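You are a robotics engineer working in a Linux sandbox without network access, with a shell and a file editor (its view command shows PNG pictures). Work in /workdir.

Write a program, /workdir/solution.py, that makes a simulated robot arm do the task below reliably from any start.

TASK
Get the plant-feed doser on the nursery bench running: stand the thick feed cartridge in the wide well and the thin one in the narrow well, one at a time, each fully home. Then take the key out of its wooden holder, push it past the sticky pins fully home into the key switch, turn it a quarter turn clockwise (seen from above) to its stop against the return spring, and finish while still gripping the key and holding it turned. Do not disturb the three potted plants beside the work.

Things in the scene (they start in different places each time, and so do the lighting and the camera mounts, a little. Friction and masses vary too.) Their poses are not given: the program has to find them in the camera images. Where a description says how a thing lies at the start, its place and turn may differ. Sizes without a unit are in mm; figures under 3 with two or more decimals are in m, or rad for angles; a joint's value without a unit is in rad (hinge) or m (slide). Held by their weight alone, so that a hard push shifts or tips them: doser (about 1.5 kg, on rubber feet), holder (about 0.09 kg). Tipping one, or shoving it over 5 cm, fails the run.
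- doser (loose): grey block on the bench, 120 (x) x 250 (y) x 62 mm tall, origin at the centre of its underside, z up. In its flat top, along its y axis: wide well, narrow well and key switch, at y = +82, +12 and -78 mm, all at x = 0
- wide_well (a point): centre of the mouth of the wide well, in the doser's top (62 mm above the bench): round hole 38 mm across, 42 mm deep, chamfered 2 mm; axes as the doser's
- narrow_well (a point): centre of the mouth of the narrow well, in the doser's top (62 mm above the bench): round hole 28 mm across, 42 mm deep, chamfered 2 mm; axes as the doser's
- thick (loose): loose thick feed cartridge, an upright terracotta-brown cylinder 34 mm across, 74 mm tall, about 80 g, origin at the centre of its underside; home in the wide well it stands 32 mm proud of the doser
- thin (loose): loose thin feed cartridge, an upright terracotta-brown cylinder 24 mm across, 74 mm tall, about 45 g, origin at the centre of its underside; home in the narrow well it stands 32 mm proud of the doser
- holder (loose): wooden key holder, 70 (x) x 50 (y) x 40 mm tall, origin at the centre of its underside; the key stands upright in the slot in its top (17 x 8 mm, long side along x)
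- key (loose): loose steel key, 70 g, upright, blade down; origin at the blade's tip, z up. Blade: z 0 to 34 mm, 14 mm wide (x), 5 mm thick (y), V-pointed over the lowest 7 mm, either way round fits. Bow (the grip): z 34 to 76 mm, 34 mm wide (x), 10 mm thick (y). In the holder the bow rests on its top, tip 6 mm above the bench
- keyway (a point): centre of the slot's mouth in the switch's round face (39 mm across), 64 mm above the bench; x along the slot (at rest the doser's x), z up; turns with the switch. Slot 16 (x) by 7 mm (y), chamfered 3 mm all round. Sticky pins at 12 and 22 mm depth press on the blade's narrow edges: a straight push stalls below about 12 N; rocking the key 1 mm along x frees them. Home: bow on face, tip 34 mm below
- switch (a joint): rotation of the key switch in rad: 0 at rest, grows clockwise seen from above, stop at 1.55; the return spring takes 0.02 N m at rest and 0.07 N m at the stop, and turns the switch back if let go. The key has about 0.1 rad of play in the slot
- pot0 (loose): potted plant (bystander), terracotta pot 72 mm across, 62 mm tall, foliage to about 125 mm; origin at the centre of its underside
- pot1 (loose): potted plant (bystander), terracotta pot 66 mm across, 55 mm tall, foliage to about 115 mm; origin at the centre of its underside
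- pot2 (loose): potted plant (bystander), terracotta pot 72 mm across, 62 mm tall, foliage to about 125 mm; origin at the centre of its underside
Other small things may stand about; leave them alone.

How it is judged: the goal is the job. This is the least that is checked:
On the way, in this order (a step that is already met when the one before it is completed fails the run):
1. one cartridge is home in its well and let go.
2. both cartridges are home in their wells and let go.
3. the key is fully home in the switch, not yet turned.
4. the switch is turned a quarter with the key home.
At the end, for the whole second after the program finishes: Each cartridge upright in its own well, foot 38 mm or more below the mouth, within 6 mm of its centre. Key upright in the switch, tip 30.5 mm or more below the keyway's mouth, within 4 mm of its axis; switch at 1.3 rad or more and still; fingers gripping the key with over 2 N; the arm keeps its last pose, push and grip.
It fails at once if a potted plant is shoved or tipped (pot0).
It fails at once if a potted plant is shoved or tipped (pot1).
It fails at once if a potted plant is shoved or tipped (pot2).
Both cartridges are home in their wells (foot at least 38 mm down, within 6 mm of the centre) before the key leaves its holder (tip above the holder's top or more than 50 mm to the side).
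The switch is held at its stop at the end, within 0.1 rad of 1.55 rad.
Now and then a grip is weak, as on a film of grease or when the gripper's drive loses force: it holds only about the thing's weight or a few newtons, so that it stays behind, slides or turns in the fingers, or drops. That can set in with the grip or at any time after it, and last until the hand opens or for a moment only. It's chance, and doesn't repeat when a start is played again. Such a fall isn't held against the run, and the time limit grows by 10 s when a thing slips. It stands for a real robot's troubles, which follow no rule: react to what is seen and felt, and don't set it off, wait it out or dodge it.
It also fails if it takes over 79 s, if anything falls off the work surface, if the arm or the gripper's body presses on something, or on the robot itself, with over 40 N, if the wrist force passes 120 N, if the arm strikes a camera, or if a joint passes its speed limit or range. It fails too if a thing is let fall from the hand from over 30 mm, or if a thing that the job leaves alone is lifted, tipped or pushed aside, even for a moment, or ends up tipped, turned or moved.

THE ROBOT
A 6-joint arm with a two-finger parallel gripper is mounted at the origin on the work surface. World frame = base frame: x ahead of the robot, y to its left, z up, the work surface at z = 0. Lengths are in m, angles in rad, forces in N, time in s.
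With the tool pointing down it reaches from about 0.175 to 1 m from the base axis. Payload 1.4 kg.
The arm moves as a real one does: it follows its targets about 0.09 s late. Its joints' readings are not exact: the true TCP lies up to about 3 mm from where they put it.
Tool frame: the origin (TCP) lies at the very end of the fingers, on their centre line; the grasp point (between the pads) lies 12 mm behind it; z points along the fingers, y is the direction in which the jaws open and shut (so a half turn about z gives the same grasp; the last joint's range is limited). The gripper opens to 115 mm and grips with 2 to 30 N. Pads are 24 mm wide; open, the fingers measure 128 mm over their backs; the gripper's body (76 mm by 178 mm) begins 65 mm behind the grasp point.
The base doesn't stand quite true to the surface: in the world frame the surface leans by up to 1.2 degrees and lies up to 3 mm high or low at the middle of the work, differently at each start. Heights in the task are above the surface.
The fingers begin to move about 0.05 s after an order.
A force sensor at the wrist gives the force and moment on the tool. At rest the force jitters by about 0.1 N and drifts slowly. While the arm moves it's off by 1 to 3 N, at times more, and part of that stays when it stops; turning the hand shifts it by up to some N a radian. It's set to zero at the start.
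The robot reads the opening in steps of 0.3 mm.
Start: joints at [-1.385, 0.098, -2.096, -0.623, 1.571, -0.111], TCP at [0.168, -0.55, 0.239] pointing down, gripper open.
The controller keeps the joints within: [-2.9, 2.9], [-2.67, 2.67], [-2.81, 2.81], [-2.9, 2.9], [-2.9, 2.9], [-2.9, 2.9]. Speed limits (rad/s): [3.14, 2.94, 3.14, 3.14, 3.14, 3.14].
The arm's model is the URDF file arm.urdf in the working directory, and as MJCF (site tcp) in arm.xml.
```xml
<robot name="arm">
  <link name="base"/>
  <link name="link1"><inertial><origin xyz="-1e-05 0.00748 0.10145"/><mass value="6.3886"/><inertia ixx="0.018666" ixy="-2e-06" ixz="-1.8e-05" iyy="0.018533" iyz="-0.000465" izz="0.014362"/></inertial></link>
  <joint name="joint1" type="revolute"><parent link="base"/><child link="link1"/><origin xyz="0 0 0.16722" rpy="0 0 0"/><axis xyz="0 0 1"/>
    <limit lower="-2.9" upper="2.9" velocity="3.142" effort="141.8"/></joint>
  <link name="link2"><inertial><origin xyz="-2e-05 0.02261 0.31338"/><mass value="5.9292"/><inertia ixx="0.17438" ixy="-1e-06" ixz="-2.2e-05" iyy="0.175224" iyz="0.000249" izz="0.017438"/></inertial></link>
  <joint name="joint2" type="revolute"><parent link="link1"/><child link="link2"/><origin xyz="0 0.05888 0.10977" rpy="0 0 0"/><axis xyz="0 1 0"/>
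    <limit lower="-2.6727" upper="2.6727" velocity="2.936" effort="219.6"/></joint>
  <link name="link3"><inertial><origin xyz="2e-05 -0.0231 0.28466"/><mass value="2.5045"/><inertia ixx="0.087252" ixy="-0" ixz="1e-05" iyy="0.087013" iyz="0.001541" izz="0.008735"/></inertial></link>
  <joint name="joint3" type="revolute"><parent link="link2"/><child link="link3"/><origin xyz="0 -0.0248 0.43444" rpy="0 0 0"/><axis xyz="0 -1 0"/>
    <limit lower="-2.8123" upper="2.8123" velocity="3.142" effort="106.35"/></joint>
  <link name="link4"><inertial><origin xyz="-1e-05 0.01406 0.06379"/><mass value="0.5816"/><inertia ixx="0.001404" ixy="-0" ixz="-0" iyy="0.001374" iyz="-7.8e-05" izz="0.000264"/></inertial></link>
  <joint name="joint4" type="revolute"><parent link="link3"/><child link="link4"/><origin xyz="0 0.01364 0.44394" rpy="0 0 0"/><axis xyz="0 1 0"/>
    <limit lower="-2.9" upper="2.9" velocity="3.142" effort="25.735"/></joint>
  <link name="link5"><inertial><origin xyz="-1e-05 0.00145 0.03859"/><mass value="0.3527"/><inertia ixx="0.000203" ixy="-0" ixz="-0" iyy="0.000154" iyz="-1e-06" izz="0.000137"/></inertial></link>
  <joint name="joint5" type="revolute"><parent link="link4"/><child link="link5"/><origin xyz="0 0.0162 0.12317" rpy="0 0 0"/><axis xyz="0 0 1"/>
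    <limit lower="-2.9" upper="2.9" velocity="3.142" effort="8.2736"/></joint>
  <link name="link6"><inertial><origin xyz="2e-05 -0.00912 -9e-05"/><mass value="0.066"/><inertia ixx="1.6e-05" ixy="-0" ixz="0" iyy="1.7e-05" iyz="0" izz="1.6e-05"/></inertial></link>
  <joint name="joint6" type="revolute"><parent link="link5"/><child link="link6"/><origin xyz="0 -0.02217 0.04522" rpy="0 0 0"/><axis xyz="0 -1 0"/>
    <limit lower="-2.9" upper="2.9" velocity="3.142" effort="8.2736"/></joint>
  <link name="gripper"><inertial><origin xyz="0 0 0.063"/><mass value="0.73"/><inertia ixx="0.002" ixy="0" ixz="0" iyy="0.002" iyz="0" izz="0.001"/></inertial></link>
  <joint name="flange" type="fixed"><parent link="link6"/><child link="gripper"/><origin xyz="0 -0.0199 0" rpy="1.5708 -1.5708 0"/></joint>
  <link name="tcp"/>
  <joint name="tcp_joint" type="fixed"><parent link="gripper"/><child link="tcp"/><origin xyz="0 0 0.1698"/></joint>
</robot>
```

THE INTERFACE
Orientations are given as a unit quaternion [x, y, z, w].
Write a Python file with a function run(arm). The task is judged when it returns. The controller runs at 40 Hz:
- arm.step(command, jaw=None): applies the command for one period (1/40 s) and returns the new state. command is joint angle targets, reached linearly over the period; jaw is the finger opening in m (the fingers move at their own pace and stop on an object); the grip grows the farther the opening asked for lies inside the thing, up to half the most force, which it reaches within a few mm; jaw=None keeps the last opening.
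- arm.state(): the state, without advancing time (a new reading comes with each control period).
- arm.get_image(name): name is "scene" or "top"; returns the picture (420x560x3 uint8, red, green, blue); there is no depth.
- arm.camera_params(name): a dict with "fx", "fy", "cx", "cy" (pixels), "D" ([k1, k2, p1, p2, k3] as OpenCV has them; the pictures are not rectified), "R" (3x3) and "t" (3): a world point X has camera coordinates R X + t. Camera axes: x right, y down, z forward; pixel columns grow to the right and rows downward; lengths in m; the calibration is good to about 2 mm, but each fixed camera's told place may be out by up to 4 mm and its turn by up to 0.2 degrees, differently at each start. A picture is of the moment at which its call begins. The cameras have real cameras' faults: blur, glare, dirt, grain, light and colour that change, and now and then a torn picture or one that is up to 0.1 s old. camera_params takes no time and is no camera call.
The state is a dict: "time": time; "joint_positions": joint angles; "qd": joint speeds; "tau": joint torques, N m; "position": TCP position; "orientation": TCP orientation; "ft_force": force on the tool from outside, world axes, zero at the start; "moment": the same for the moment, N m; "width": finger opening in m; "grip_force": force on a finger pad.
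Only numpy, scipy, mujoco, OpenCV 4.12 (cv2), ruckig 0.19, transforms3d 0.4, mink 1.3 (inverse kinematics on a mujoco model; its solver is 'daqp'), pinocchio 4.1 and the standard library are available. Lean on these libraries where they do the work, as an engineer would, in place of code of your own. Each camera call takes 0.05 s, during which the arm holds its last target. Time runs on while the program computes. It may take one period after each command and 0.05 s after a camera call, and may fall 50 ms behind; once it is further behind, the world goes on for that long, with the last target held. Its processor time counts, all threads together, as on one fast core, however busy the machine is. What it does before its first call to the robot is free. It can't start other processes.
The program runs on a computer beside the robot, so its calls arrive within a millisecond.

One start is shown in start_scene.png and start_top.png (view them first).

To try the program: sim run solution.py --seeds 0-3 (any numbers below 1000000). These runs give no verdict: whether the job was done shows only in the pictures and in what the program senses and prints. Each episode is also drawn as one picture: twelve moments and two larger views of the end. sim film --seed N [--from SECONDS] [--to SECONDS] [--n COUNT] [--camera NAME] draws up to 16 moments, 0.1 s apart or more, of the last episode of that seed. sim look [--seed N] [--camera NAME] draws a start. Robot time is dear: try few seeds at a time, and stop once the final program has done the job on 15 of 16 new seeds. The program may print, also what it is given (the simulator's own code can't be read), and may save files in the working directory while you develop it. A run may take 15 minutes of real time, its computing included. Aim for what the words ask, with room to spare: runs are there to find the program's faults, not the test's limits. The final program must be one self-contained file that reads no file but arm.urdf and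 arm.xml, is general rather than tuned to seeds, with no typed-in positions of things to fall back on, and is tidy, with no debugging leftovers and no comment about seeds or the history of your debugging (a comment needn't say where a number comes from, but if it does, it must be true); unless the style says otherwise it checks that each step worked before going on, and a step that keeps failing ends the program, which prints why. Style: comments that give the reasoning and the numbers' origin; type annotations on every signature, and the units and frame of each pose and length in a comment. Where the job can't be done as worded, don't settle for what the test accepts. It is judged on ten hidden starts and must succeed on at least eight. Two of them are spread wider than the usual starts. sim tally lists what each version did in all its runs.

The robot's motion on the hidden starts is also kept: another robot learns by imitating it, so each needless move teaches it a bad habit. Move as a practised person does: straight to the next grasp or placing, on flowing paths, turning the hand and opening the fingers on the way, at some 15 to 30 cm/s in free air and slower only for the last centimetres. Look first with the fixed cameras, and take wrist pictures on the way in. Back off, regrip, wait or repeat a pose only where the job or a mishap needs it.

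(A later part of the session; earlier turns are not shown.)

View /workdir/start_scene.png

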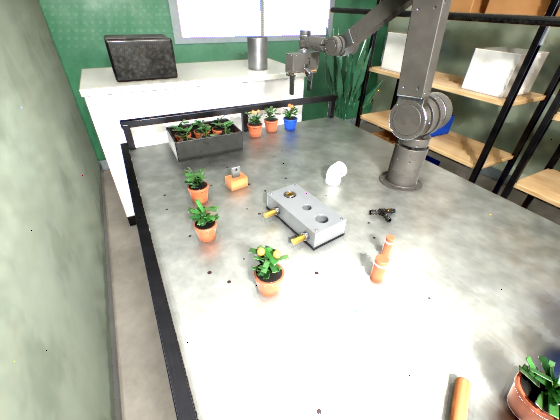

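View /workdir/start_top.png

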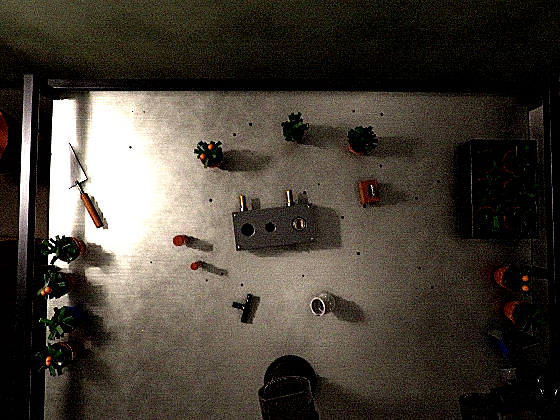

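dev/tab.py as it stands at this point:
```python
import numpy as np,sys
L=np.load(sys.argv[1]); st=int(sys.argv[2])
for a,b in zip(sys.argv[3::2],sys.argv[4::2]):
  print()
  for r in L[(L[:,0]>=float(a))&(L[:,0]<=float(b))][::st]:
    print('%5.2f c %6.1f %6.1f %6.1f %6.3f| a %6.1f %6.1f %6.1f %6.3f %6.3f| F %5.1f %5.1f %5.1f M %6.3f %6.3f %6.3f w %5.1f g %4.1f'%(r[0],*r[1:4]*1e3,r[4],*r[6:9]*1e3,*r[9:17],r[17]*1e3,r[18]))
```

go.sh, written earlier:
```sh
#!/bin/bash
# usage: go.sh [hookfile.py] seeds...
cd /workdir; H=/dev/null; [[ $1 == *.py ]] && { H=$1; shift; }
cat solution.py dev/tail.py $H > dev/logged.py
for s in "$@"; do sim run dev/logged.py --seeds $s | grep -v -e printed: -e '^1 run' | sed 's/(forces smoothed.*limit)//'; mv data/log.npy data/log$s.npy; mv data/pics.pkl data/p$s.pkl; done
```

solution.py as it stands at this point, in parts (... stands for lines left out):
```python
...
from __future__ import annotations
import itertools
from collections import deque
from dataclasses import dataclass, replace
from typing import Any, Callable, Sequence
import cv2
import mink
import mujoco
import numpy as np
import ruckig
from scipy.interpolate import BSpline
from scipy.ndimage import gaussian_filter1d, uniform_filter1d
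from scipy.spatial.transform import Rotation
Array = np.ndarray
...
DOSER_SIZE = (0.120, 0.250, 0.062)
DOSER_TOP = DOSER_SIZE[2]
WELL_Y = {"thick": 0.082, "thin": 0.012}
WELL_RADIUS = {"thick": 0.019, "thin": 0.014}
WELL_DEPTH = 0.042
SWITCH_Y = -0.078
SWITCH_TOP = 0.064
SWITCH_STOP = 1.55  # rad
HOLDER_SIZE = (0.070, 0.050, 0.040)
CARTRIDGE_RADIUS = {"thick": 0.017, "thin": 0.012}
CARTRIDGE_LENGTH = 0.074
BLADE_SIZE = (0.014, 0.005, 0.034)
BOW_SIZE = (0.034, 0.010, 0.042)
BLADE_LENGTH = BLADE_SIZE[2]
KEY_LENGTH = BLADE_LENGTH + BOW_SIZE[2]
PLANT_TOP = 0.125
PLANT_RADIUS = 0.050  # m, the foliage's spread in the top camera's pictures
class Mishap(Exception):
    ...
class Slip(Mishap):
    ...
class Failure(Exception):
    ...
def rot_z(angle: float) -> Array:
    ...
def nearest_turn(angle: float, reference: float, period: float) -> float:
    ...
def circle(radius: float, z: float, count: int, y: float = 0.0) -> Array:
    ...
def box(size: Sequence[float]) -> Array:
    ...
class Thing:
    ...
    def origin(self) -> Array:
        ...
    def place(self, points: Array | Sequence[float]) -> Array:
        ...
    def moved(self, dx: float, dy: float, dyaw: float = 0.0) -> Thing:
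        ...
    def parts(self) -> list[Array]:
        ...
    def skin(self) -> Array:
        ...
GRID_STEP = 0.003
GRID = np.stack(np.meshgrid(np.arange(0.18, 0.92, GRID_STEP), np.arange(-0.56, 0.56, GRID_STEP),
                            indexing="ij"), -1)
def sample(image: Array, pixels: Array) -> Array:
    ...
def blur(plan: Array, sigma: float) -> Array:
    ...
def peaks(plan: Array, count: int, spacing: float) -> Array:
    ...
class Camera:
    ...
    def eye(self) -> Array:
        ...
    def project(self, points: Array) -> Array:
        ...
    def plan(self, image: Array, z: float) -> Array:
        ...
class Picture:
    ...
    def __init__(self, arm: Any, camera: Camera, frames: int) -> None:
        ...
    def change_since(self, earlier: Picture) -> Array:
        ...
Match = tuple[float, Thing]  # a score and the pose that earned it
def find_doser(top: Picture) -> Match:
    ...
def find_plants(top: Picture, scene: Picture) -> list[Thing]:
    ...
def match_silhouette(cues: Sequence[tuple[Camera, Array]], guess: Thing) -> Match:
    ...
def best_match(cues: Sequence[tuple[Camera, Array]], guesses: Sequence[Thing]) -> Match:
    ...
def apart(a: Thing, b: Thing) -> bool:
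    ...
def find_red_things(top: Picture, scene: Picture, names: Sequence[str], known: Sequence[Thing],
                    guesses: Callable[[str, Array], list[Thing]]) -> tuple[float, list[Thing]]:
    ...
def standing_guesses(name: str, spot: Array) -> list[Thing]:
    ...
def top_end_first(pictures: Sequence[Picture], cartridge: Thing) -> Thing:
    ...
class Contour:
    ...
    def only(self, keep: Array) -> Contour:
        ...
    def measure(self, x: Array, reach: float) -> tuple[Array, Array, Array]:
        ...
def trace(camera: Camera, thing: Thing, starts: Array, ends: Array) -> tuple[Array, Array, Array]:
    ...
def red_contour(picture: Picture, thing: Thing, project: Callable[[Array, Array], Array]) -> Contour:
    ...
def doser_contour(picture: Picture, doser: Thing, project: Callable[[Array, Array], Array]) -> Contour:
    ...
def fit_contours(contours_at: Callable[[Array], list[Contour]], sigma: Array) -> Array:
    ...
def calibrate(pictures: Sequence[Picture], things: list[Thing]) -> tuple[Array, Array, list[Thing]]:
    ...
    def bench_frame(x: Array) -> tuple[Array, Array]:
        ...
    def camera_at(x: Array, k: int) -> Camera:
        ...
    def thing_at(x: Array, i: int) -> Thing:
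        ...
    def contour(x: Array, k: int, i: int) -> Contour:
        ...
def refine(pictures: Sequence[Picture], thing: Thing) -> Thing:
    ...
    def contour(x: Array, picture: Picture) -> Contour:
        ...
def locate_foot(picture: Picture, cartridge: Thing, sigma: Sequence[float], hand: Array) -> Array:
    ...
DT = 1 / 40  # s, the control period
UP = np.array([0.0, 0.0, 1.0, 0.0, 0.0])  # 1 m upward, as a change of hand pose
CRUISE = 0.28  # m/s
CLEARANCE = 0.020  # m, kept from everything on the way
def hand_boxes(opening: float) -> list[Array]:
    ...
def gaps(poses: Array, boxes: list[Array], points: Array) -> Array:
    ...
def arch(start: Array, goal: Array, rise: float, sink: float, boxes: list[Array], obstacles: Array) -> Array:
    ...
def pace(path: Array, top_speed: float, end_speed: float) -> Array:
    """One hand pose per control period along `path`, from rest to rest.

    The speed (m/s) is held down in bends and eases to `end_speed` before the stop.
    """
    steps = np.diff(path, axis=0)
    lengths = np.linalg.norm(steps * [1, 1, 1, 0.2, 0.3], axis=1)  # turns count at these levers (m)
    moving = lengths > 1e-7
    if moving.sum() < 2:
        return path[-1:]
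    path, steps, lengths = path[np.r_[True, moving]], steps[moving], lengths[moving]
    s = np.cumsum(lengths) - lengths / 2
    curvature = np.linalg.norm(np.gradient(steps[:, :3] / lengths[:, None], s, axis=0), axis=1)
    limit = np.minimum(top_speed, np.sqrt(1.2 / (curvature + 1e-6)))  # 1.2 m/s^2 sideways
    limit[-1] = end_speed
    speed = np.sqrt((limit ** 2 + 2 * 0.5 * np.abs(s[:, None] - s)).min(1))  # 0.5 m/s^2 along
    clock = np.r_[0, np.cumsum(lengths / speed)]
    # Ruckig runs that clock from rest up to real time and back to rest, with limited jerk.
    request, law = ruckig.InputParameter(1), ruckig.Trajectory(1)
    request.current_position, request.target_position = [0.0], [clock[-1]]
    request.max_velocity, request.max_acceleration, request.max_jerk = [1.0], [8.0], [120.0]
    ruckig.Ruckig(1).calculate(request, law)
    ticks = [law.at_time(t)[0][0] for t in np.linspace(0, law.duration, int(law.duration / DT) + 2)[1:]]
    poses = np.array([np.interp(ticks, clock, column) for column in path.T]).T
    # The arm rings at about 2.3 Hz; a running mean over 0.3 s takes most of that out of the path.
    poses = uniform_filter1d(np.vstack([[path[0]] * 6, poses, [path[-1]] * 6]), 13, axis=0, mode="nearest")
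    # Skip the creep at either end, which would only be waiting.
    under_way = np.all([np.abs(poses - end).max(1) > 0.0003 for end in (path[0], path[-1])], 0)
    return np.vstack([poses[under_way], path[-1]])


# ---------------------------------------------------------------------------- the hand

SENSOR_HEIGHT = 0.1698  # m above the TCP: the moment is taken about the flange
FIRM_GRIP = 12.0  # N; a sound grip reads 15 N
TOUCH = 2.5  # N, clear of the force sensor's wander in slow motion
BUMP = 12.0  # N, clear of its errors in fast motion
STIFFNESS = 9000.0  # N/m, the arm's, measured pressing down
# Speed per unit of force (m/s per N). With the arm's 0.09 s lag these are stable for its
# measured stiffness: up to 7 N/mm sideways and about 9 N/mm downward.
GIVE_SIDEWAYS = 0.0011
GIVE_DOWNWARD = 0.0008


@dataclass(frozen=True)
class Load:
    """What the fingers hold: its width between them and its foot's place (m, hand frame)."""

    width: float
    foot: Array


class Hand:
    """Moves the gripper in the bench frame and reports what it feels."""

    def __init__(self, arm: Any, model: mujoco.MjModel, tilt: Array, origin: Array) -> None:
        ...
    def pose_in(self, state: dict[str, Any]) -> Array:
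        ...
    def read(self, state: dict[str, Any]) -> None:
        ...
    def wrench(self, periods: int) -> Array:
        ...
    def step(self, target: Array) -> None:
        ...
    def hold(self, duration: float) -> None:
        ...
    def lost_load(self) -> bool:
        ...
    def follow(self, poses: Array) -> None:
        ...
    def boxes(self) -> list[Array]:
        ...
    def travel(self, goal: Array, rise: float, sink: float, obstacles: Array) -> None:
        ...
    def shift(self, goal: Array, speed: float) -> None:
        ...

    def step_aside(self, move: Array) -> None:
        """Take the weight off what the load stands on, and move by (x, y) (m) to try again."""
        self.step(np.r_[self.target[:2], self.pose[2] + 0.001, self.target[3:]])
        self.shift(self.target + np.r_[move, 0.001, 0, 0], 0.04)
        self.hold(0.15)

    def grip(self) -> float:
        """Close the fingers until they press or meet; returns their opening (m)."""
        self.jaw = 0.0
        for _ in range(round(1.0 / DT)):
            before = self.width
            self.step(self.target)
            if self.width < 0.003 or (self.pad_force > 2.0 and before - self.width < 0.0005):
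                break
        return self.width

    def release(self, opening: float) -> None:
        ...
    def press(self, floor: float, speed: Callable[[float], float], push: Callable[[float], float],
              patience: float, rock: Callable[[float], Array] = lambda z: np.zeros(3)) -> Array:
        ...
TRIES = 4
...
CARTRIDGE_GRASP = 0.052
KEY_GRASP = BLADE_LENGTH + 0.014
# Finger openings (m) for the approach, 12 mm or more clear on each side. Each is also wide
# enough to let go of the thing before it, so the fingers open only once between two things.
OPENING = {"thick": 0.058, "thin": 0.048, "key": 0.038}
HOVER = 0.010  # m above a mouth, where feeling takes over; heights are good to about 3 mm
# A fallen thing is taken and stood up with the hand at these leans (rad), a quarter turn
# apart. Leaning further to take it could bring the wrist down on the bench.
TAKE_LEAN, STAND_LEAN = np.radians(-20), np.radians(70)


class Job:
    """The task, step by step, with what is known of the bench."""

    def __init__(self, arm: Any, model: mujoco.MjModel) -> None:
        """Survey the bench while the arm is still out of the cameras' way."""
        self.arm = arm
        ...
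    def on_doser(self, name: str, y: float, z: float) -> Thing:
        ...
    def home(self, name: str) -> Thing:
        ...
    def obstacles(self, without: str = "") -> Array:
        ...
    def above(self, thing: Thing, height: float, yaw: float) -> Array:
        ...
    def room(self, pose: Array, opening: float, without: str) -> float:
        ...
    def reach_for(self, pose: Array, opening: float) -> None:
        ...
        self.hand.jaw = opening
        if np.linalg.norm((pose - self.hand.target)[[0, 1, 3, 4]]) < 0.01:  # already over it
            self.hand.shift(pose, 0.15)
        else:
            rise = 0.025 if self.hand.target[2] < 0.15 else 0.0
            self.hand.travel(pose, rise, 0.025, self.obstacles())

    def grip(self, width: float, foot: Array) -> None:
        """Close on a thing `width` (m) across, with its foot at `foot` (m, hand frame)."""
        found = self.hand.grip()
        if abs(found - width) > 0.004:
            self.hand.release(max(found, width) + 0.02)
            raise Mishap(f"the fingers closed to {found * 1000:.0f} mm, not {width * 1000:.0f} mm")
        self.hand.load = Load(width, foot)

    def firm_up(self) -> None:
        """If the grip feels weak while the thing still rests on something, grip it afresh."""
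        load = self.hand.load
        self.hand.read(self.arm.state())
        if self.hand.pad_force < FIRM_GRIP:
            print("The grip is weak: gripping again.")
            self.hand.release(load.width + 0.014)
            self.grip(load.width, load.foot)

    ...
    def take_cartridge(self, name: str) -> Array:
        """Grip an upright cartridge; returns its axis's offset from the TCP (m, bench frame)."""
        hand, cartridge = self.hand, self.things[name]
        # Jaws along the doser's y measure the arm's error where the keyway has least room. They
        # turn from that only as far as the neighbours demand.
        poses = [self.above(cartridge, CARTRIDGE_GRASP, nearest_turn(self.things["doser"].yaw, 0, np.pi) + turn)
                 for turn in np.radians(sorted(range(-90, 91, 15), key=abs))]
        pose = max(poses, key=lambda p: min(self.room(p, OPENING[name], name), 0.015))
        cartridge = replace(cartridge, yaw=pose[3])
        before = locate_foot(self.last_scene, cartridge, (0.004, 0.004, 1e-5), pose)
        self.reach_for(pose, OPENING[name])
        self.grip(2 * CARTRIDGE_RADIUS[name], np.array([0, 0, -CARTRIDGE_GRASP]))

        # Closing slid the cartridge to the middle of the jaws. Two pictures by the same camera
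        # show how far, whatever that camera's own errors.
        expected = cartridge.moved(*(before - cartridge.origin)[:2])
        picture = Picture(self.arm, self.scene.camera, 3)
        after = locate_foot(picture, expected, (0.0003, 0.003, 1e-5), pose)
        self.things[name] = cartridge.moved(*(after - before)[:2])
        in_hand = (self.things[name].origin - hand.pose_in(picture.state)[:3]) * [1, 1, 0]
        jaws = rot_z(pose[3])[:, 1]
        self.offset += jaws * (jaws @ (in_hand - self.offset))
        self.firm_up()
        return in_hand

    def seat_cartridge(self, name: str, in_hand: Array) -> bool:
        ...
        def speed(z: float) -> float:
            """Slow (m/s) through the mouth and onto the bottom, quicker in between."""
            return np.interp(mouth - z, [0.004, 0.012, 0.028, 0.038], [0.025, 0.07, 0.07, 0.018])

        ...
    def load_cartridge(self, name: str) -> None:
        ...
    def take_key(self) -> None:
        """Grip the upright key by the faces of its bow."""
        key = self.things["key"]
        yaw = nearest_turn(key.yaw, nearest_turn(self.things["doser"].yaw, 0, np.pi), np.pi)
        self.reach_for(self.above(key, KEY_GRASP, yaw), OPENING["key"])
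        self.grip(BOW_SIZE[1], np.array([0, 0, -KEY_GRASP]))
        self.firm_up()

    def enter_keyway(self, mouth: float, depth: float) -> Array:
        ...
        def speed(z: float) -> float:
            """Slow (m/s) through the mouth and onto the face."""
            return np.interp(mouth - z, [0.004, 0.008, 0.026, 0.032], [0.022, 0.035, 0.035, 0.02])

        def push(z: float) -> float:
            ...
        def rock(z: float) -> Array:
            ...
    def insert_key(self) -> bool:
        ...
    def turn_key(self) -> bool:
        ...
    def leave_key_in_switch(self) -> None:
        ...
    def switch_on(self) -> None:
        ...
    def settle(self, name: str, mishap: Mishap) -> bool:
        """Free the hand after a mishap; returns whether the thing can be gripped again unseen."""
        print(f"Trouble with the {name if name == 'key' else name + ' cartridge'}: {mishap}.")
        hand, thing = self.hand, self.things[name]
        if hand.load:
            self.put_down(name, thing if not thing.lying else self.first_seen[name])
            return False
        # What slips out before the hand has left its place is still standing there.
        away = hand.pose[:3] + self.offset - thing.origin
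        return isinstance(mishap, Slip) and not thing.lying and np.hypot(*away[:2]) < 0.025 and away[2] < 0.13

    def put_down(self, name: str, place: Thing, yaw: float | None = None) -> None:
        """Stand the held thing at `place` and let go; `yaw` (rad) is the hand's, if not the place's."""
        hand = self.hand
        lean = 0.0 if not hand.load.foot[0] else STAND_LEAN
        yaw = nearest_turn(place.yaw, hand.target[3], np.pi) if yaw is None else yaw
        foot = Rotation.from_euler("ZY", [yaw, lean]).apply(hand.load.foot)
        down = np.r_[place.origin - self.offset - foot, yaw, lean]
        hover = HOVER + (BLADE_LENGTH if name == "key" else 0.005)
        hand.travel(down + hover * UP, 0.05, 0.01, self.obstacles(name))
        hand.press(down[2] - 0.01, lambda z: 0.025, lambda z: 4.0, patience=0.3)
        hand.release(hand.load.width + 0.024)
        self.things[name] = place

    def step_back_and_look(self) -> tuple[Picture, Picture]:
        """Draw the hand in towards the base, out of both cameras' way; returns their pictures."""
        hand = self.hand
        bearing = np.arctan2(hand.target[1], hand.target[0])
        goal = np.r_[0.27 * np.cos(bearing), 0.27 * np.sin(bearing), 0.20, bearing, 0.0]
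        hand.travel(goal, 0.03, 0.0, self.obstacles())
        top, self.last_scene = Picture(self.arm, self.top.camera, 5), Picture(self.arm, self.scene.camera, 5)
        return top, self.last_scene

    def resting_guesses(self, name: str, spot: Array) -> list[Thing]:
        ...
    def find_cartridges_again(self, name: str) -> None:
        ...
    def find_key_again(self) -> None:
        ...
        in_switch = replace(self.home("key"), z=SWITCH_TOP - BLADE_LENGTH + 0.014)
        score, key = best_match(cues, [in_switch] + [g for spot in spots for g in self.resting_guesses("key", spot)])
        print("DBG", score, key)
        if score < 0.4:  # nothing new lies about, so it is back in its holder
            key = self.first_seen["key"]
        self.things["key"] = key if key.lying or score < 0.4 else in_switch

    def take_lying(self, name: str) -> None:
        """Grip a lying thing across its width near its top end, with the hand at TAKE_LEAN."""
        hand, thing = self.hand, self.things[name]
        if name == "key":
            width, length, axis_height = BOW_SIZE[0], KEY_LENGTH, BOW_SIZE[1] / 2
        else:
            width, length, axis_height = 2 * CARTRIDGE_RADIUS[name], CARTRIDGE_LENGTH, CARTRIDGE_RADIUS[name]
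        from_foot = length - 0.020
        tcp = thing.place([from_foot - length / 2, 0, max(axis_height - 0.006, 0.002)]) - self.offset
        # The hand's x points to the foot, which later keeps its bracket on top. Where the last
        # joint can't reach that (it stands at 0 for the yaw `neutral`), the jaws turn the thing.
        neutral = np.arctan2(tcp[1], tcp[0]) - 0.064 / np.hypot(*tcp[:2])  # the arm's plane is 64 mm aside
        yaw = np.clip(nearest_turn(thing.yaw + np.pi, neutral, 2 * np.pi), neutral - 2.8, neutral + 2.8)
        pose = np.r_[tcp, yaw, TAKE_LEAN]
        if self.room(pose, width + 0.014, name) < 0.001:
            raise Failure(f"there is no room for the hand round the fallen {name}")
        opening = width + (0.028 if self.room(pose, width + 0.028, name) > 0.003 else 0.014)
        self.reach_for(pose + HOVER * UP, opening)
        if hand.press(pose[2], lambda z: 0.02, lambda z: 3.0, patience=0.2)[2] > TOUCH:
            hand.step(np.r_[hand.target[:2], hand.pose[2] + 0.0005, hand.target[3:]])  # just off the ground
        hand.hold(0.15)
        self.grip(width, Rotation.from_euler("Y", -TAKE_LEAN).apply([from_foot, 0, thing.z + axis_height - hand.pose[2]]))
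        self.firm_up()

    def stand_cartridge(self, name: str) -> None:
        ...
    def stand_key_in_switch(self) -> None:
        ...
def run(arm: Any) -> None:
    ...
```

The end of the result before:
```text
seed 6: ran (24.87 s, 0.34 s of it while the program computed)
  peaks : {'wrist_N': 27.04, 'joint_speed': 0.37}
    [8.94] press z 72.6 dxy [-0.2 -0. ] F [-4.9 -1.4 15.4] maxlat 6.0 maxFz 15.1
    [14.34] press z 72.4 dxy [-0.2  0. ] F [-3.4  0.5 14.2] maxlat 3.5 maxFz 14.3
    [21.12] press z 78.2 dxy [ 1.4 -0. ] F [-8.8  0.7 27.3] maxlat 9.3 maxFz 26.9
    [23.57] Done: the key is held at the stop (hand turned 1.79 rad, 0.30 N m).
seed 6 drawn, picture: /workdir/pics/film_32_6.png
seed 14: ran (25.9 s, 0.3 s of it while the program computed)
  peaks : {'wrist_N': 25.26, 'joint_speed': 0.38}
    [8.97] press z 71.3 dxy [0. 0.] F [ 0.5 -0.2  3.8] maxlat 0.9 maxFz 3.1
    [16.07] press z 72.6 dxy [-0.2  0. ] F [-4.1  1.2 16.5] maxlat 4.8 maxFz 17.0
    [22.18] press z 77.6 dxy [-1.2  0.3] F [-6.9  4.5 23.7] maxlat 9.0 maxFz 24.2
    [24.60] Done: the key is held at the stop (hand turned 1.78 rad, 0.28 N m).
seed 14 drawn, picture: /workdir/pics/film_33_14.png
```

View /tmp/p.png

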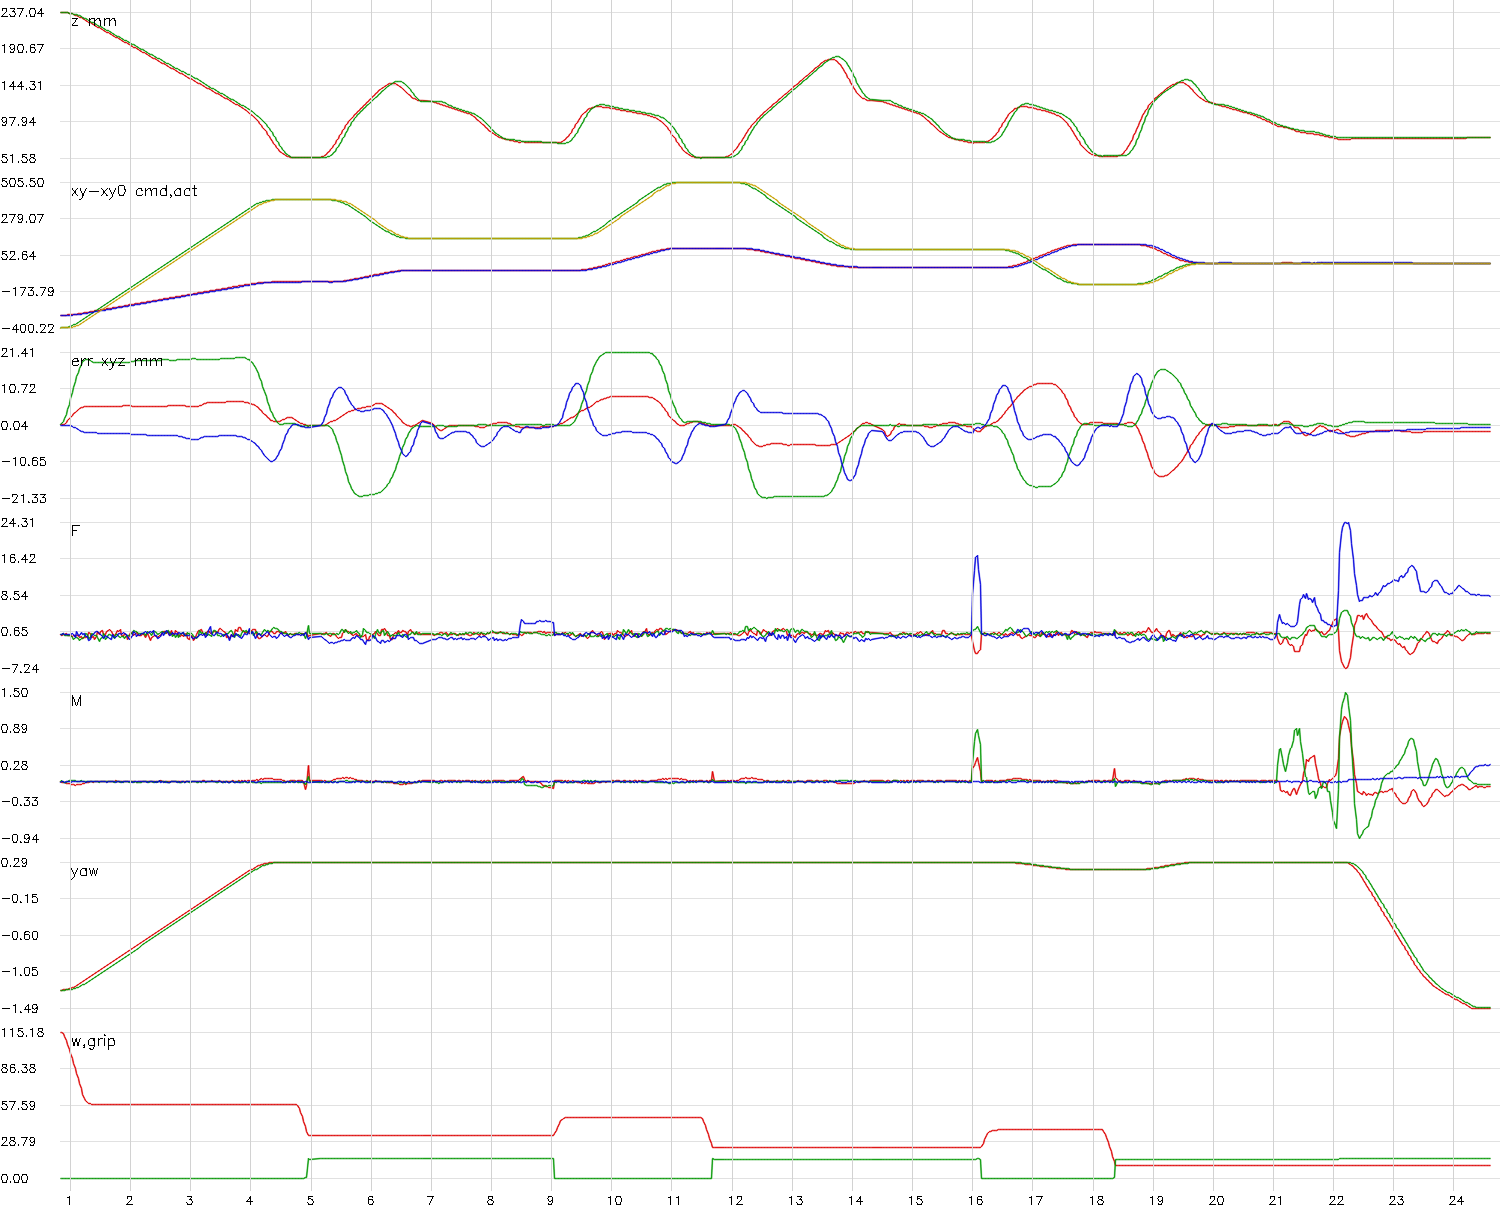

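```bash
cd /workdir; cat > dev/mkdrop.sh <<'E'
#!/bin/bash
# mkdrop.sh width_mm delay_s
cat > /workdir/dev/hook.py <<EE
_D={'t':None,'n':0}
def HOOK(h):
    t=h.arm.state()['time']
    if _D['t'] is None and h.load and abs(h.load.width-$1e-3)<1e-3: _D['t']=t
    if _D['t'] and t>_D['t']+$2 and _D['n']<8:
        _D['n']+=1; h.jaw=$1e-3+0.003 if _D['n']<8 else 0.0
        if _D['n']==1: print('INJECTED DROP at',np.round(h.pose,3))
_f1=find_red_things
def find_red_things(*a):
    r=_f1(*a); print('found',round(float(r[0]),2),[(t.name,round(t.x,3),round(t.y,3),round(float(t.yaw),2),round(t.z,3),t.lying) for t in r[1]]); return r
EE
E
chmod +x dev/mkdrop.sh; dev/mkdrop.sh 34 0.7; dev/go.sh dev/hook.py 7
```

```text
seed 7: ran (10.82 s, 0.62 s of it while the program computed)
  peaks : {'wrist_N': 1.3, 'joint_speed': 0.38}
    [0.72] found 0.82 [('thick', np.float64(0.432), np.float64(0.376), 0.0, 0.0, False), ('thin', np.float64(0.579), np.float64(0.412), 0.0, 0.0, False), ('holder', np.float64(0.516), np.float64(-0.392), 0.1, 0.0, False)]
    [6.26] INJECTED DROP at [ 0.476  0.307  0.105 -0.224 -0.004]
    [6.76] Trouble with the thick cartridge: it slipped out of the fingers.
    [9.47] found 0.94 [('thick', np.float64(0.546), np.float64(0.22), 2.36, 0.0, True), ('thin', np.float64(0.579), np.float64(0.412), 0.0, 0.0, False)]
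    [9.47] Stopped: there is no room for the hand round the fallen thick.
seed 7 drawn, picture: /workdir/pics/film_34_7.png
```

View /workdir/pics/film_34_7.png

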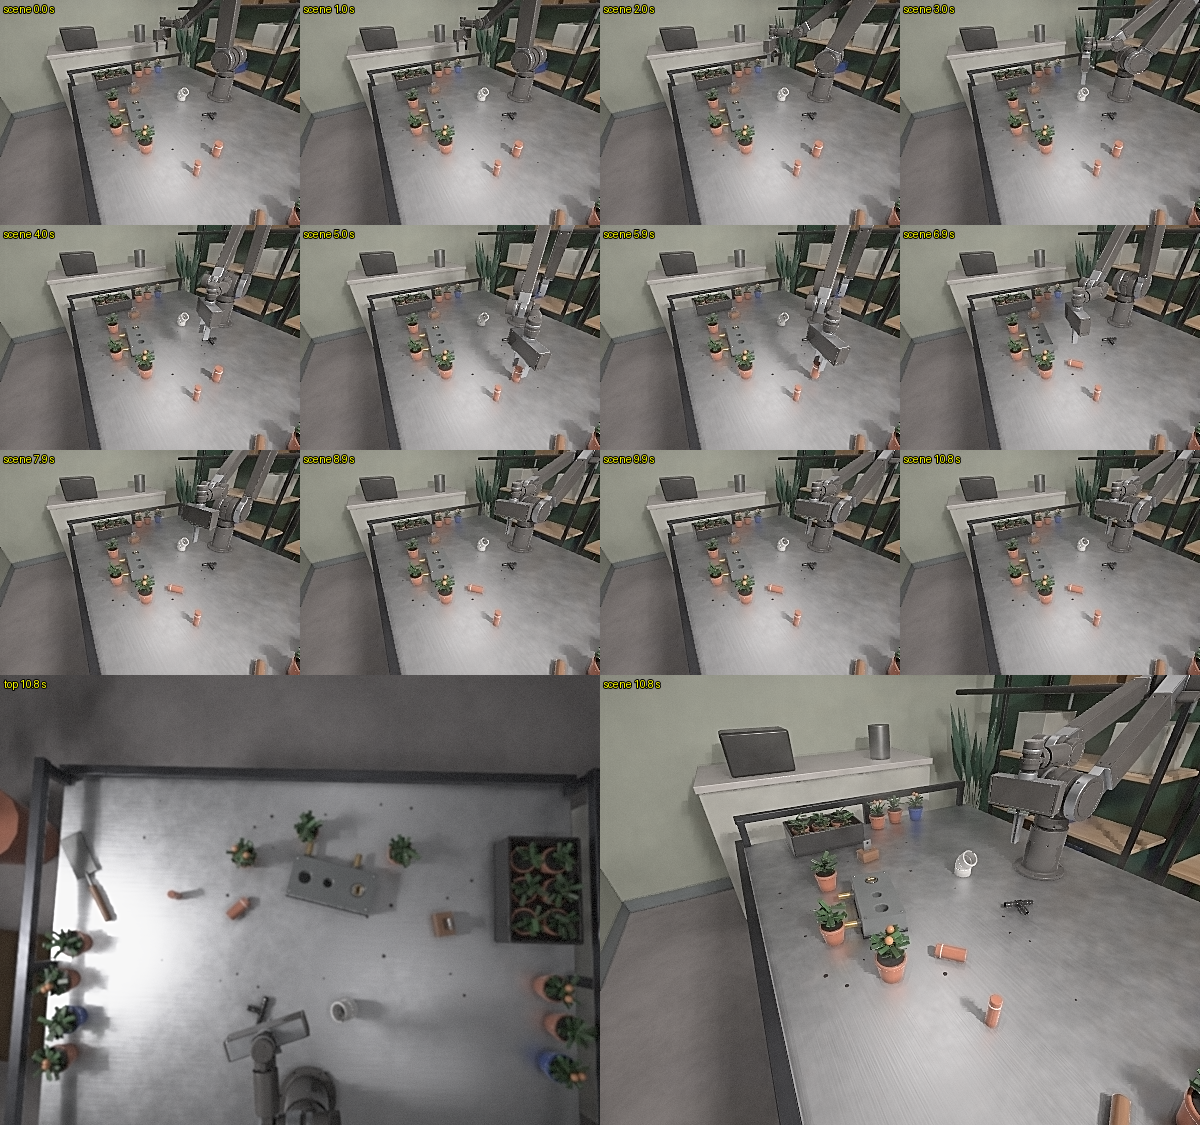

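```bash
cd /workdir; cat > dev/ed.py <<'E'
s=open('/workdir/solution.py').read()
def rep(a,b,n=1):
    global s
    assert s.count(a)>=1,a
    if n==1: assert s.count(a)==1,a
    s=s.replace(a,b)
def between(a,b,new):
    global s
    assert s.count(a)==1,a
    i=s.index(a); j=s.index(b,i); s=s[:i]+new+s[j:]
def save(): open('/workdir/solution.py','w').write(s)
E
python - <<'E'
import sys; sys.path.insert(0,'dev')
from ed import *
rep('''    """What the fingers hold: its width between them and its foot's place (m, hand frame)."""

    width: float
    foot: Array
''','''    """What the fingers hold."""

    width: float  # m, between the pads
    foot: Array  # m, hand frame: the point on which it will be set down
    lean: float = 0.0  # rad, the hand's lean for setting it down
''')
rep('''    def grip(self, width: float, foot: Array) -> None:
        """Close on a thing `width` (m) across, with its foot at `foot` (m, hand frame)."""
        found = self.hand.grip()
        if abs(found - width) > 0.004:
            self.hand.release(max(found, width) + 0.02)
            raise Mishap(f"the fingers closed to {found * 1000:.0f} mm, not {width * 1000:.0f} mm")
        self.hand.load = Load(width, foot)
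''','''    def grip(self, load: Load) -> None:
        """Close the fingers, and check by their opening that they hold what they should."""
        found = self.hand.close()
        if abs(found - load.width) > 0.004:
            self.hand.release(max(found, load.width) + 0.02)
            raise Mishap(f"the fingers closed to {found * 1000:.0f} mm, not {load.width * 1000:.0f} mm")
        self.hand.load = load
''')
rep('def grip(self) -> float','def close(self) -> float')
rep('self.grip(load.width, load.foot)','self.grip(load)')
rep('self.grip(2 * CARTRIDGE_RADIUS[name], np.array([0, 0, -CARTRIDGE_GRASP]))','self.grip(Load(2 * CARTRIDGE_RADIUS[name], np.array([0, 0, -CARTRIDGE_GRASP])))')
rep('self.grip(BOW_SIZE[1], np.array([0, 0, -KEY_GRASP]))','self.grip(Load(BOW_SIZE[1], np.array([0, 0, -KEY_GRASP])))')
rep('''            self.put_down(name, thing if not thing.lying else self.first_seen[name])
''','''            place = self.first_seen[name]  # start over from there, with a fresh grip
            self.put_down(place, nearest_turn(place.yaw + (np.pi / 2 if hand.load.lean else 0), hand.target[3], np.pi))
''')
between('    def put_down(','    def step_back_and_look','''    def put_down(self, place: Thing, yaw: float) -> None:
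        """Set the held thing down at `place`, with the hand at `yaw` (rad), and let go."""
        hand, load = self.hand, self.hand.load
        foot = Rotation.from_euler("ZY", [yaw, load.lean]).apply(load.foot)
        down = np.r_[place.origin - self.offset - foot, yaw, load.lean]
        hover = HOVER + (BLADE_LENGTH if place.name == "key" else 0.005)
        hand.travel(down + hover * UP, 0.05, 0.01, self.obstacles(place.name))
        hand.press(down[2] - 0.01, lambda z: 0.02, lambda z: 4.0, patience=0.3)
        hand.release(load.width + 0.024)
        self.things[place.name] = place

''')
rep('0.27 * np.cos(bearing), 0.27 * np.sin(bearing)','0.29 * np.cos(bearing), 0.29 * np.sin(bearing)')
between('    def take_lying(','def run(','''    def leaning_grasp(self, thing: Thing) -> Array:
        """The hand pose, at TAKE_LEAN, that grips a lying thing across, near its top end."""
        length, axis = (KEY_LENGTH, BOW_SIZE[1] / 2) if thing.name == "key" else (
            CARTRIDGE_LENGTH, CARTRIDGE_RADIUS[thing.name])
        tcp = thing.place([LYING_GRASP - length / 2, 0, max(axis - 0.006, 0.002)]) - self.offset
        # The hand's x points to the foot, which later keeps its bracket on top. Where the last
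        # joint can't reach that (it stands at 0 for the yaw `neutral`), the jaws turn the thing.
        neutral = np.arctan2(tcp[1], tcp[0]) - 0.064 / np.hypot(*tcp[:2])  # the wrist is 64 mm aside
        yaw = np.clip(nearest_turn(thing.yaw + np.pi, neutral, 2 * np.pi), neutral - 2.8, neutral + 2.8)
        return np.r_[tcp, yaw, TAKE_LEAN]

    def take_lying(self, thing: Thing, pose: Array, width: float) -> None:
        """Grip a lying thing, `width` (m) between the pads, at the hand pose `pose`.

        Taken with the hand leaning it will be set down upright, otherwise as it lies.
        """
        hand = self.hand
        if self.room(pose, width + 0.014, thing.name) < 0.001:
            raise Failure(f"there is no room for the hand round what has fallen ({thing.name})")
        opening = width + (0.028 if self.room(pose, width + 0.028, thing.name) > 0.003 else 0.014)
        self.reach_for(pose + HOVER * UP, opening)
        if hand.press(pose[2], lambda z: 0.02, lambda z: 3.0, patience=0.2)[2] > TOUCH:
            hand.step(np.r_[hand.target[:2], hand.pose[2] + 0.0005, hand.target[3:]])  # just off the ground
        hand.hold(0.15)
        ground = thing.z - hand.pose[2]  # m, from the TCP
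        if pose[4]:
            axis = BOW_SIZE[1] / 2 if thing.name == "key" else CARTRIDGE_RADIUS[thing.name]
            foot = Rotation.from_euler("Y", -pose[4]).apply([LYING_GRASP, 0, ground + axis])
            self.grip(Load(width, foot, STAND_LEAN))
        else:
            self.grip(Load(width, np.array([0, 0, ground])))
        self.firm_up()

    def stand_cartridge(self, name: str) -> None:
        """Stand a lying cartridge up at or beyond its first place; if hemmed in, lay it there."""
        cartridge, first, width = self.things[name], self.first_seen[name], 2 * CARTRIDGE_RADIUS[name]
        outward = (first.origin - self.things["doser"].origin)[:2]
        places = [first.moved(*(d * outward / np.linalg.norm(outward))) for d in (0.0, 0.04, 0.08, 0.12)]
        # Leaning sideways, as seen from the base, keeps the wrist well above the bench.
        options = [(p, np.arctan2(p.y, p.x) + side * np.pi / 2) for p in places for side in (1, -1)]
        place, yaw = max(options, key=lambda option: min(0.03, self.room(
            np.r_[option[0].origin + [0, 0, LYING_GRASP], option[1], STAND_LEAN], OPENING[name], name)))
        pose = self.leaning_grasp(cartridge)
        if self.room(pose, width + 0.014, name) < 0.002:
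            # The upright hand can take it across, anywhere along its length, or end to end.
            grasps = [(self.above(cartridge.moved(*(rot_z(cartridge.yaw)[:2, 0] * along)), width / 2 - 0.006,
                                  nearest_turn(cartridge.yaw + turn, 0, np.pi)), span)
                      for along, turn, span in ((0, 0, width), (0.025, 0, width), (-0.025, 0, width),
                                                (0, np.pi / 2, CARTRIDGE_LENGTH))]
            pose, width = max(grasps, key=lambda g: min(0.01, self.room(g[0], g[1] + 0.014, name)))
            place = max(places, key=lambda p: min(0.05, self.room(self.above(p, 0.01, yaw), 0.1, name)))
            yaw = nearest_turn(yaw + (np.pi / 2 if width == CARTRIDGE_LENGTH else 0), pose[3], np.pi)
        self.take_lying(cartridge, pose, width)
        self.put_down(place, yaw)

    def stand_key_in_switch(self) -> None:
        """Pick up the lying key by its bow's edges and start it in the keyway, to be gripped anew."""
        hand, key, home = self.hand, self.things["key"], self.home("key")
        self.take_lying(key, self.leaning_grasp(key), BOW_SIZE[0])
        yaw = nearest_turn(home.yaw - np.pi / 2, 0, 2 * np.pi)  # leaning away from the cartridges
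        tip = Rotation.from_euler("ZY", [yaw, STAND_LEAN]).apply(hand.load.foot)
        mouth = np.r_[home.origin + [0, 0, BLADE_LENGTH] - self.offset - tip, yaw, STAND_LEAN]
        hand.travel(mouth + 1.5 * HOVER * UP, 0.05, 0.01, self.obstacles("key"))
        self.enter_keyway(mouth[2], 0.020)
        self.leave_key_in_switch()


''')
rep('''TAKE_LEAN, STAND_LEAN = np.radians(-20), np.radians(70)
''','''TAKE_LEAN, STAND_LEAN = np.radians(-20), np.radians(70)
LYING_GRASP = 0.055  # m from its foot or tip: the middle of the key's bow
''')
rep("[0.022, 0.035, 0.035, 0.02]","[0.022, 0.035, 0.035, 0.015]")
rep("[0.025, 0.07, 0.07, 0.018]","[0.025, 0.07, 0.07, 0.015]")
save()
E
sed -i 's/round(t.x,3),round(t.y,3)/round(float(t.x),3),round(float(t.y),3)/' dev/mkdrop.sh; dev/mkdrop.sh 34 0.7;  dev/go.sh dev/hook.py 7
```

```text
seed 7: ran (36.09 s, 0.79 s of it while the program computed)
  peaks : {'wrist_N': 20.07, 'joint_speed': 0.43}
    [0.71] found 0.82 [('thick', 0.432, 0.376, 0.0, 0.0, False), ('thin', 0.579, 0.412, 0.0, 0.0, False), ('holder', 0.516, -0.392, 0.1, 0.0, False)]
    [6.12] Trouble with the thick cartridge: it slipped out of the fingers.
    [6.25] INJECTED DROP at [ 0.457  0.338  0.096 -0.228 -0.001]
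    [8.86] found 0.94 [('thick', 0.435, 0.376, 0.0, 0.0, False), ('thin', 0.579, 0.412, 0.0, 0.0, False)]
    [14.96] press z 77.1 dxy [-0.2  0. ] F [-2.3  0.   9.4] maxlat 4.1 maxFz 12.8
    [17.92] found 0.94 [('thick', 0.642, 0.022, 0.0, 0.02, False), ('thin', 0.579, 0.412, 0.0, 0.0, False)]
    [25.32] press z 71.0 dxy [-0.1  0. ] F [-3.1  0.5 11.3] maxlat 3.7 maxFz 11.7
    [32.37] press z 79.6 dxy [ 1.5 -0.1] F [-4.9  1.5 19.8] maxlat 5.9 maxFz 19.8
    [34.79] Done: the key is held at the stop (hand turned 1.78 rad, 0.29 N m).
seed 7 drawn, picture: /workdir/pics/film_35_7.png
```

```bash
cd /workdir; python dev/tab.py data/log7.npy 2 5.3 6.2; python dev/tab.py data/log7.npy 4 10.2 15.1
```

```text

 5.30 c  434.2  377.5   52.0 -0.224| a  434.2  377.6   52.5 -0.224 -0.000| F  -0.5   0.2   0.1 M  0.001  0.002  0.010 w  37.0 g  0.0
 5.35 c  434.2  377.5   52.0 -0.224| a  434.2  377.6   52.5 -0.224 -0.000| F  -0.8   0.2   0.1 M  0.008  0.014  0.007 w  33.8 g 15.0
 5.55 c  434.2  377.5   52.9 -0.224| a  434.2  377.6   52.5 -0.224 -0.000| F  -0.6   0.3   0.1 M  0.012  0.024  0.007 w  33.8 g  4.0
 5.60 c  434.2  377.5   54.7 -0.224| a  434.2  377.6   52.6 -0.224 -0.000| F  -0.5   0.4  -0.4 M  0.031  0.008  0.006 w  33.8 g  2.8
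 5.65 c  434.3  377.3   57.7 -0.224| a  434.0  377.5   53.1 -0.224  0.000| F  -0.6   0.2  -0.6 M  0.028 -0.002  0.003 w  33.8 g  2.6
 5.70 c  434.8  376.5   61.6 -0.224| a  433.7  377.3   54.7 -0.224  0.002| F  -0.3   0.2  -1.3 M  0.038  0.004  0.001 w  33.8 g  2.6
 5.75 c  435.8  374.8   66.4 -0.224| a  434.0  377.0   57.9 -0.224  0.002| F  -0.8   0.6  -0.6 M  0.054  0.005  0.015 w  33.8 g  2.6
 5.80 c  437.5  371.9   71.9 -0.224| a  434.9  376.1   62.6 -0.223  0.001| F  -1.2   0.7  -0.6 M  0.060  0.023  0.007 w  33.8 g  2.6
 5.85 c  440.0  367.5   77.7 -0.224| a  436.4  374.1   68.3 -0.222  0.001| F  -1.2   0.7   0.3 M  0.066  0.026  0.008 w  33.8 g  2.6
 5.90 c  443.5  361.5   83.1 -0.224| a  438.7  370.7   74.7 -0.222 -0.000| F  -1.2   1.0  -0.2 M  0.074  0.033  0.012 w  33.2 g  2.4
 5.95 c  448.0  353.7   87.9 -0.224| a  441.9  365.7   81.3 -0.222 -0.002| F  -1.9   0.7  -0.3 M  0.049  0.039  0.003 w  18.4 g  0.0
 6.00 c  452.2  346.5   91.1 -0.224| a  446.2  359.0   87.3 -0.222 -0.003| F  -0.7   0.4   0.2 M  0.027  0.025  0.011 w   6.7 g  0.0
 6.05 c  455.0  341.6   93.0 -0.224| a  450.9  351.4   92.2 -0.223 -0.005| F  -0.3   0.4  -0.2 M -0.014 -0.001  0.013 w   2.4 g  0.0
 6.10 c  456.3  339.5   93.8 -0.224| a  454.9  344.6   95.4 -0.226 -0.005| F  -0.3  -0.8   0.9 M -0.051 -0.028  0.000 w   0.8 g  0.0
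 6.15 c  456.3  339.5   94.3 -0.224| a  457.4  340.1   96.8 -0.228 -0.005| F   0.2  -0.4   0.4 M -0.059 -0.041  0.006 w   0.5 g  0.0
 6.20 c  456.3  339.5   95.9 -0.224| a  458.0  338.3   96.5 -0.228 -0.004| F  -0.0   0.1  -0.0 M -0.033 -0.018  0.011 w   0.5 g  0.0

10.21 c  416.6  357.6  106.0 -0.143| a  406.2  346.3  113.7 -0.098  0.001| F  -0.9   0.6  -0.3 M  0.012 -0.009 -0.003 w  58.0 g  0.0
10.31 c  427.2  368.3   93.7 -0.188| a  420.2  360.2  103.3 -0.154 -0.000| F  -0.7   1.3  -0.3 M  0.020 -0.008  0.004 w  58.0 g  0.0
10.41 c  433.2  374.2   80.0 -0.214| a  430.3  370.2   90.7 -0.194 -0.001| F  -0.6   0.2   0.8 M  0.032 -0.023 -0.001 w  58.0 g  0.0
10.51 c  435.4  376.4   67.3 -0.223| a  435.1  375.1   76.5 -0.216  0.000| F  -0.4   0.1   0.2 M  0.030 -0.025  0.006 w  58.0 g  0.0
10.61 c  435.6  376.7   58.2 -0.224| a  435.9  376.1   63.4 -0.223  0.002| F  -0.4   0.1   0.4 M  0.011 -0.016  0.004 w  58.0 g  0.0
10.71 c  435.6  376.7   53.6 -0.224| a  435.5  375.9   54.9 -0.225  0.003| F  -1.2   0.5  -0.1 M -0.004  0.001  0.007 w  58.0 g  0.0
10.81 c  435.6  376.7   52.0 -0.224| a  435.6  376.2   52.2 -0.225  0.001| F  -0.8   0.2  -0.1 M  0.001 -0.002  0.007 w  58.0 g  0.0
10.91 c  435.6  376.7   52.0 -0.224| a  435.9  376.6   52.3 -0.224 -0.000| F  -0.5   0.4   0.2 M  0.005  0.002  0.007 w  51.6 g  0.0
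11.01 c  435.6  376.7   52.0 -0.224| a  435.8  376.7   52.4 -0.224 -0.000| F  -0.4   0.3   0.1 M  0.007 -0.002  0.007 w  37.0 g  0.0
11.26 c  435.6  376.7   52.9 -0.224| a  435.8  376.8   52.4 -0.224 -0.001| F  -0.4   0.2  -0.6 M  0.008 -0.003  0.008 w  33.8 g 15.0
11.36 c  435.7  376.5   57.7 -0.224| a  435.5  376.6   53.2 -0.224  0.000| F  -0.4   0.4  -0.9 M  0.006  0.005  0.001 w  33.8 g 15.0
11.46 c  437.1  374.0   66.4 -0.224| a  434.9  376.1   57.8 -0.223  0.002| F  -0.5   0.5  -1.4 M  0.019  0.015  0.007 w  33.8 g 15.0
11.56 c  441.3  366.7   77.6 -0.224| a  436.8  373.3   68.0 -0.222  0.001| F  -1.2   0.5  -1.2 M  0.039  0.036  0.013 w  33.8 g 15.0
11.66 c  449.3  353.0   87.8 -0.224| a  442.6  365.0   81.0 -0.221 -0.001| F  -1.0   1.3  -0.6 M  0.052  0.041  0.008 w  33.8 g 15.0
11.76 c  460.5  333.6   95.5 -0.224| a  452.2  349.9   92.3 -0.221 -0.004| F  -1.0  -0.1  -0.3 M  0.047  0.021  0.004 w  33.8 g 15.0
11.86 c  473.5  311.1  101.4 -0.224| a  464.0  329.3   99.8 -0.223 -0.004| F  -0.9   0.8  -0.5 M  0.028  0.016  0.010 w  33.8 g 15.0
11.96 c  487.1  287.5  106.5 -0.224| a  477.0  306.0  105.0 -0.224 -0.004| F   0.0   1.3  -0.7 M  0.012  0.012  0.006 w  33.8 g 15.0
12.06 c  500.8  263.8  111.2 -0.224| a  490.5  281.9  109.5 -0.224 -0.003| F  -0.3   0.7  -1.2 M  0.005  0.016  0.009 w  33.8 g 15.0
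12.16 c  514.5  240.1  115.9 -0.224| a  503.4  257.7  113.5 -0.225 -0.001| F  -0.4   0.9  -0.7 M  0.006  0.016  0.006 w  33.8 g 15.0
12.26 c  528.3  216.4  120.6 -0.224| a  517.0  233.9  118.0 -0.225 -0.001| F  -0.4   0.6  -0.6 M  0.012  0.002  0.001 w  33.8 g 15.0
12.36 c  542.0  192.7  125.3 -0.224| a  530.8  210.2  122.8 -0.225 -0.001| F  -0.1   0.1  -1.0 M  0.013  0.014  0.009 w  33.8 g 15.0
12.46 c  555.7  168.9  129.9 -0.224| a  544.5  186.5  127.5 -0.225 -0.001| F  -0.9   0.1  -0.5 M  0.005  0.008  0.012 w  33.8 g 15.0
12.56 c  569.4  145.2  134.6 -0.224| a  558.2  162.8  132.4 -0.225 -0.002| F  -0.8  -0.2  -1.3 M  0.010  0.013  0.013 w  33.8 g 15.0
12.66 c  583.1  121.5  139.3 -0.224| a  572.1  139.1  138.0 -0.225 -0.003| F  -0.6   1.3  -1.4 M  0.009  0.009  0.019 w  33.8 g 15.0
12.76 c  596.8   97.8  143.7 -0.224| a  585.8  115.4  142.9 -0.225 -0.004| F  -0.4   0.3  -0.8 M  0.005  0.010  0.018 w  33.8 g 15.0
12.86 c  610.0   75.1  147.4 -0.224| a  599.4   91.9  147.3 -0.225 -0.004| F  -0.8   0.8  -0.7 M -0.008  0.014  0.005 w  33.8 g 15.0
12.96 c  621.8   54.6  149.2 -0.224| a  612.6   69.4  151.0 -0.226 -0.005| F  -1.0   0.8   0.3 M -0.005  0.010  0.009 w  33.8 g  5.0
13.06 c  631.3   38.2  147.5 -0.224| a  624.4   49.5  152.6 -0.226 -0.006| F  -0.7  -0.6  -0.0 M -0.029  0.000  0.005 w  33.5 g 15.0
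13.16 c  637.3   27.8  141.6 -0.224| a  633.6   34.3  149.8 -0.226 -0.005| F  -0.6  -0.2  -0.4 M -0.036 -0.013  0.003 w  33.5 g 15.0
13.26 c  640.3   22.7  134.0 -0.224| a  638.6   25.4  141.6 -0.226 -0.002| F   0.3   0.2  -0.7 M -0.028 -0.020  0.004 w  33.5 g 15.0
13.36 c  641.0   21.4  127.6 -0.224| a  639.7   21.9  131.3 -0.225  0.002| F  -0.4  -0.4  -1.1 M -0.026  0.011  0.011 w  33.5 g 15.0
13.46 c  641.0   21.4  124.6 -0.224| a  640.1   21.5  124.8 -0.224  0.004| F  -0.1   0.2  -1.1 M -0.005  0.003  0.014 w  33.5 g 15.0
13.71 c  639.9   21.6  122.5 -0.224| a  640.6   21.5  123.4 -0.224  0.001| F  -0.7   0.2  -0.8 M  0.004  0.016  0.018 w  33.5 g 15.0
13.81 c  638.7   21.9  119.7 -0.224| a  640.3   21.5  123.1 -0.224 -0.003| F  -0.2  -0.0  -0.2 M  0.008 -0.006  0.006 w  33.5 g 15.0
13.91 c  638.7   21.9  117.2 -0.224| a  638.7   21.7  120.5 -0.224 -0.002| F  -0.6   0.3  -0.8 M -0.000  0.014  0.005 w  33.5 g 15.0
14.01 c  638.7   21.9  114.7 -0.224| a  638.6   21.8  117.4 -0.224 -0.001| F  -0.6   0.2  -0.9 M  0.013  0.002 -0.005 w  33.5 g 15.0
14.11 c  638.7   21.9  112.2 -0.224| a  638.8   21.8  114.4 -0.224 -0.000| F  -0.3   0.2  -0.9 M -0.003  0.005  0.004 w  33.5 g 15.0
14.21 c  638.7   21.9  109.7 -0.224| a  638.9   21.8  111.7 -0.224 -0.000| F  -0.9   0.1  -0.4 M -0.001  0.003  0.006 w  33.5 g 15.0
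14.31 c  638.7   21.9  106.5 -0.224| a  638.8   21.9  109.1 -0.224 -0.000| F  -0.7   0.3  -0.7 M  0.001  0.007  0.011 w  33.5 g 15.0
14.41 c  638.7   21.9  101.0 -0.224| a  639.0   21.9  105.9 -0.224 -0.001| F  -0.2   0.4  -0.3 M -0.003  0.002  0.002 w  33.5 g 15.0
14.51 c  638.7   21.9   94.0 -0.224| a  639.2   21.9  100.3 -0.224 -0.002| F  -0.5   0.2  -0.5 M  0.011  0.002  0.004 w  33.5 g 15.0
14.61 c  638.7   21.9   87.0 -0.224| a  638.7   21.9   92.3 -0.224 -0.000| F  -0.6   0.5  -1.4 M  0.006  0.002  0.000 w  33.5 g 15.0
14.71 c  638.7   21.9   81.0 -0.224| a  638.3   21.9   84.5 -0.224  0.001| F  -0.6   0.1  -0.4 M -0.000  0.009  0.012 w  33.5 g 15.0
14.81 c  638.7   21.9   77.5 -0.224| a  638.1   21.9   78.6 -0.224  0.003| F  -0.6   0.5  -0.8 M  0.004  0.004  0.009 w  33.5 g 15.0
14.91 c  638.6   21.9   76.6 -0.224| a  639.4   21.8   77.1 -0.224 -0.002| F  -3.2   0.1  10.7 M -0.068  0.567  0.000 w  33.5 g 15.0
15.01 c  638.5   21.9   76.7 -0.224| a  639.5   21.8   77.1 -0.224 -0.003| F  -2.3   0.1   7.0 M -0.016  0.410  0.005 w  33.5 g 15.0
```

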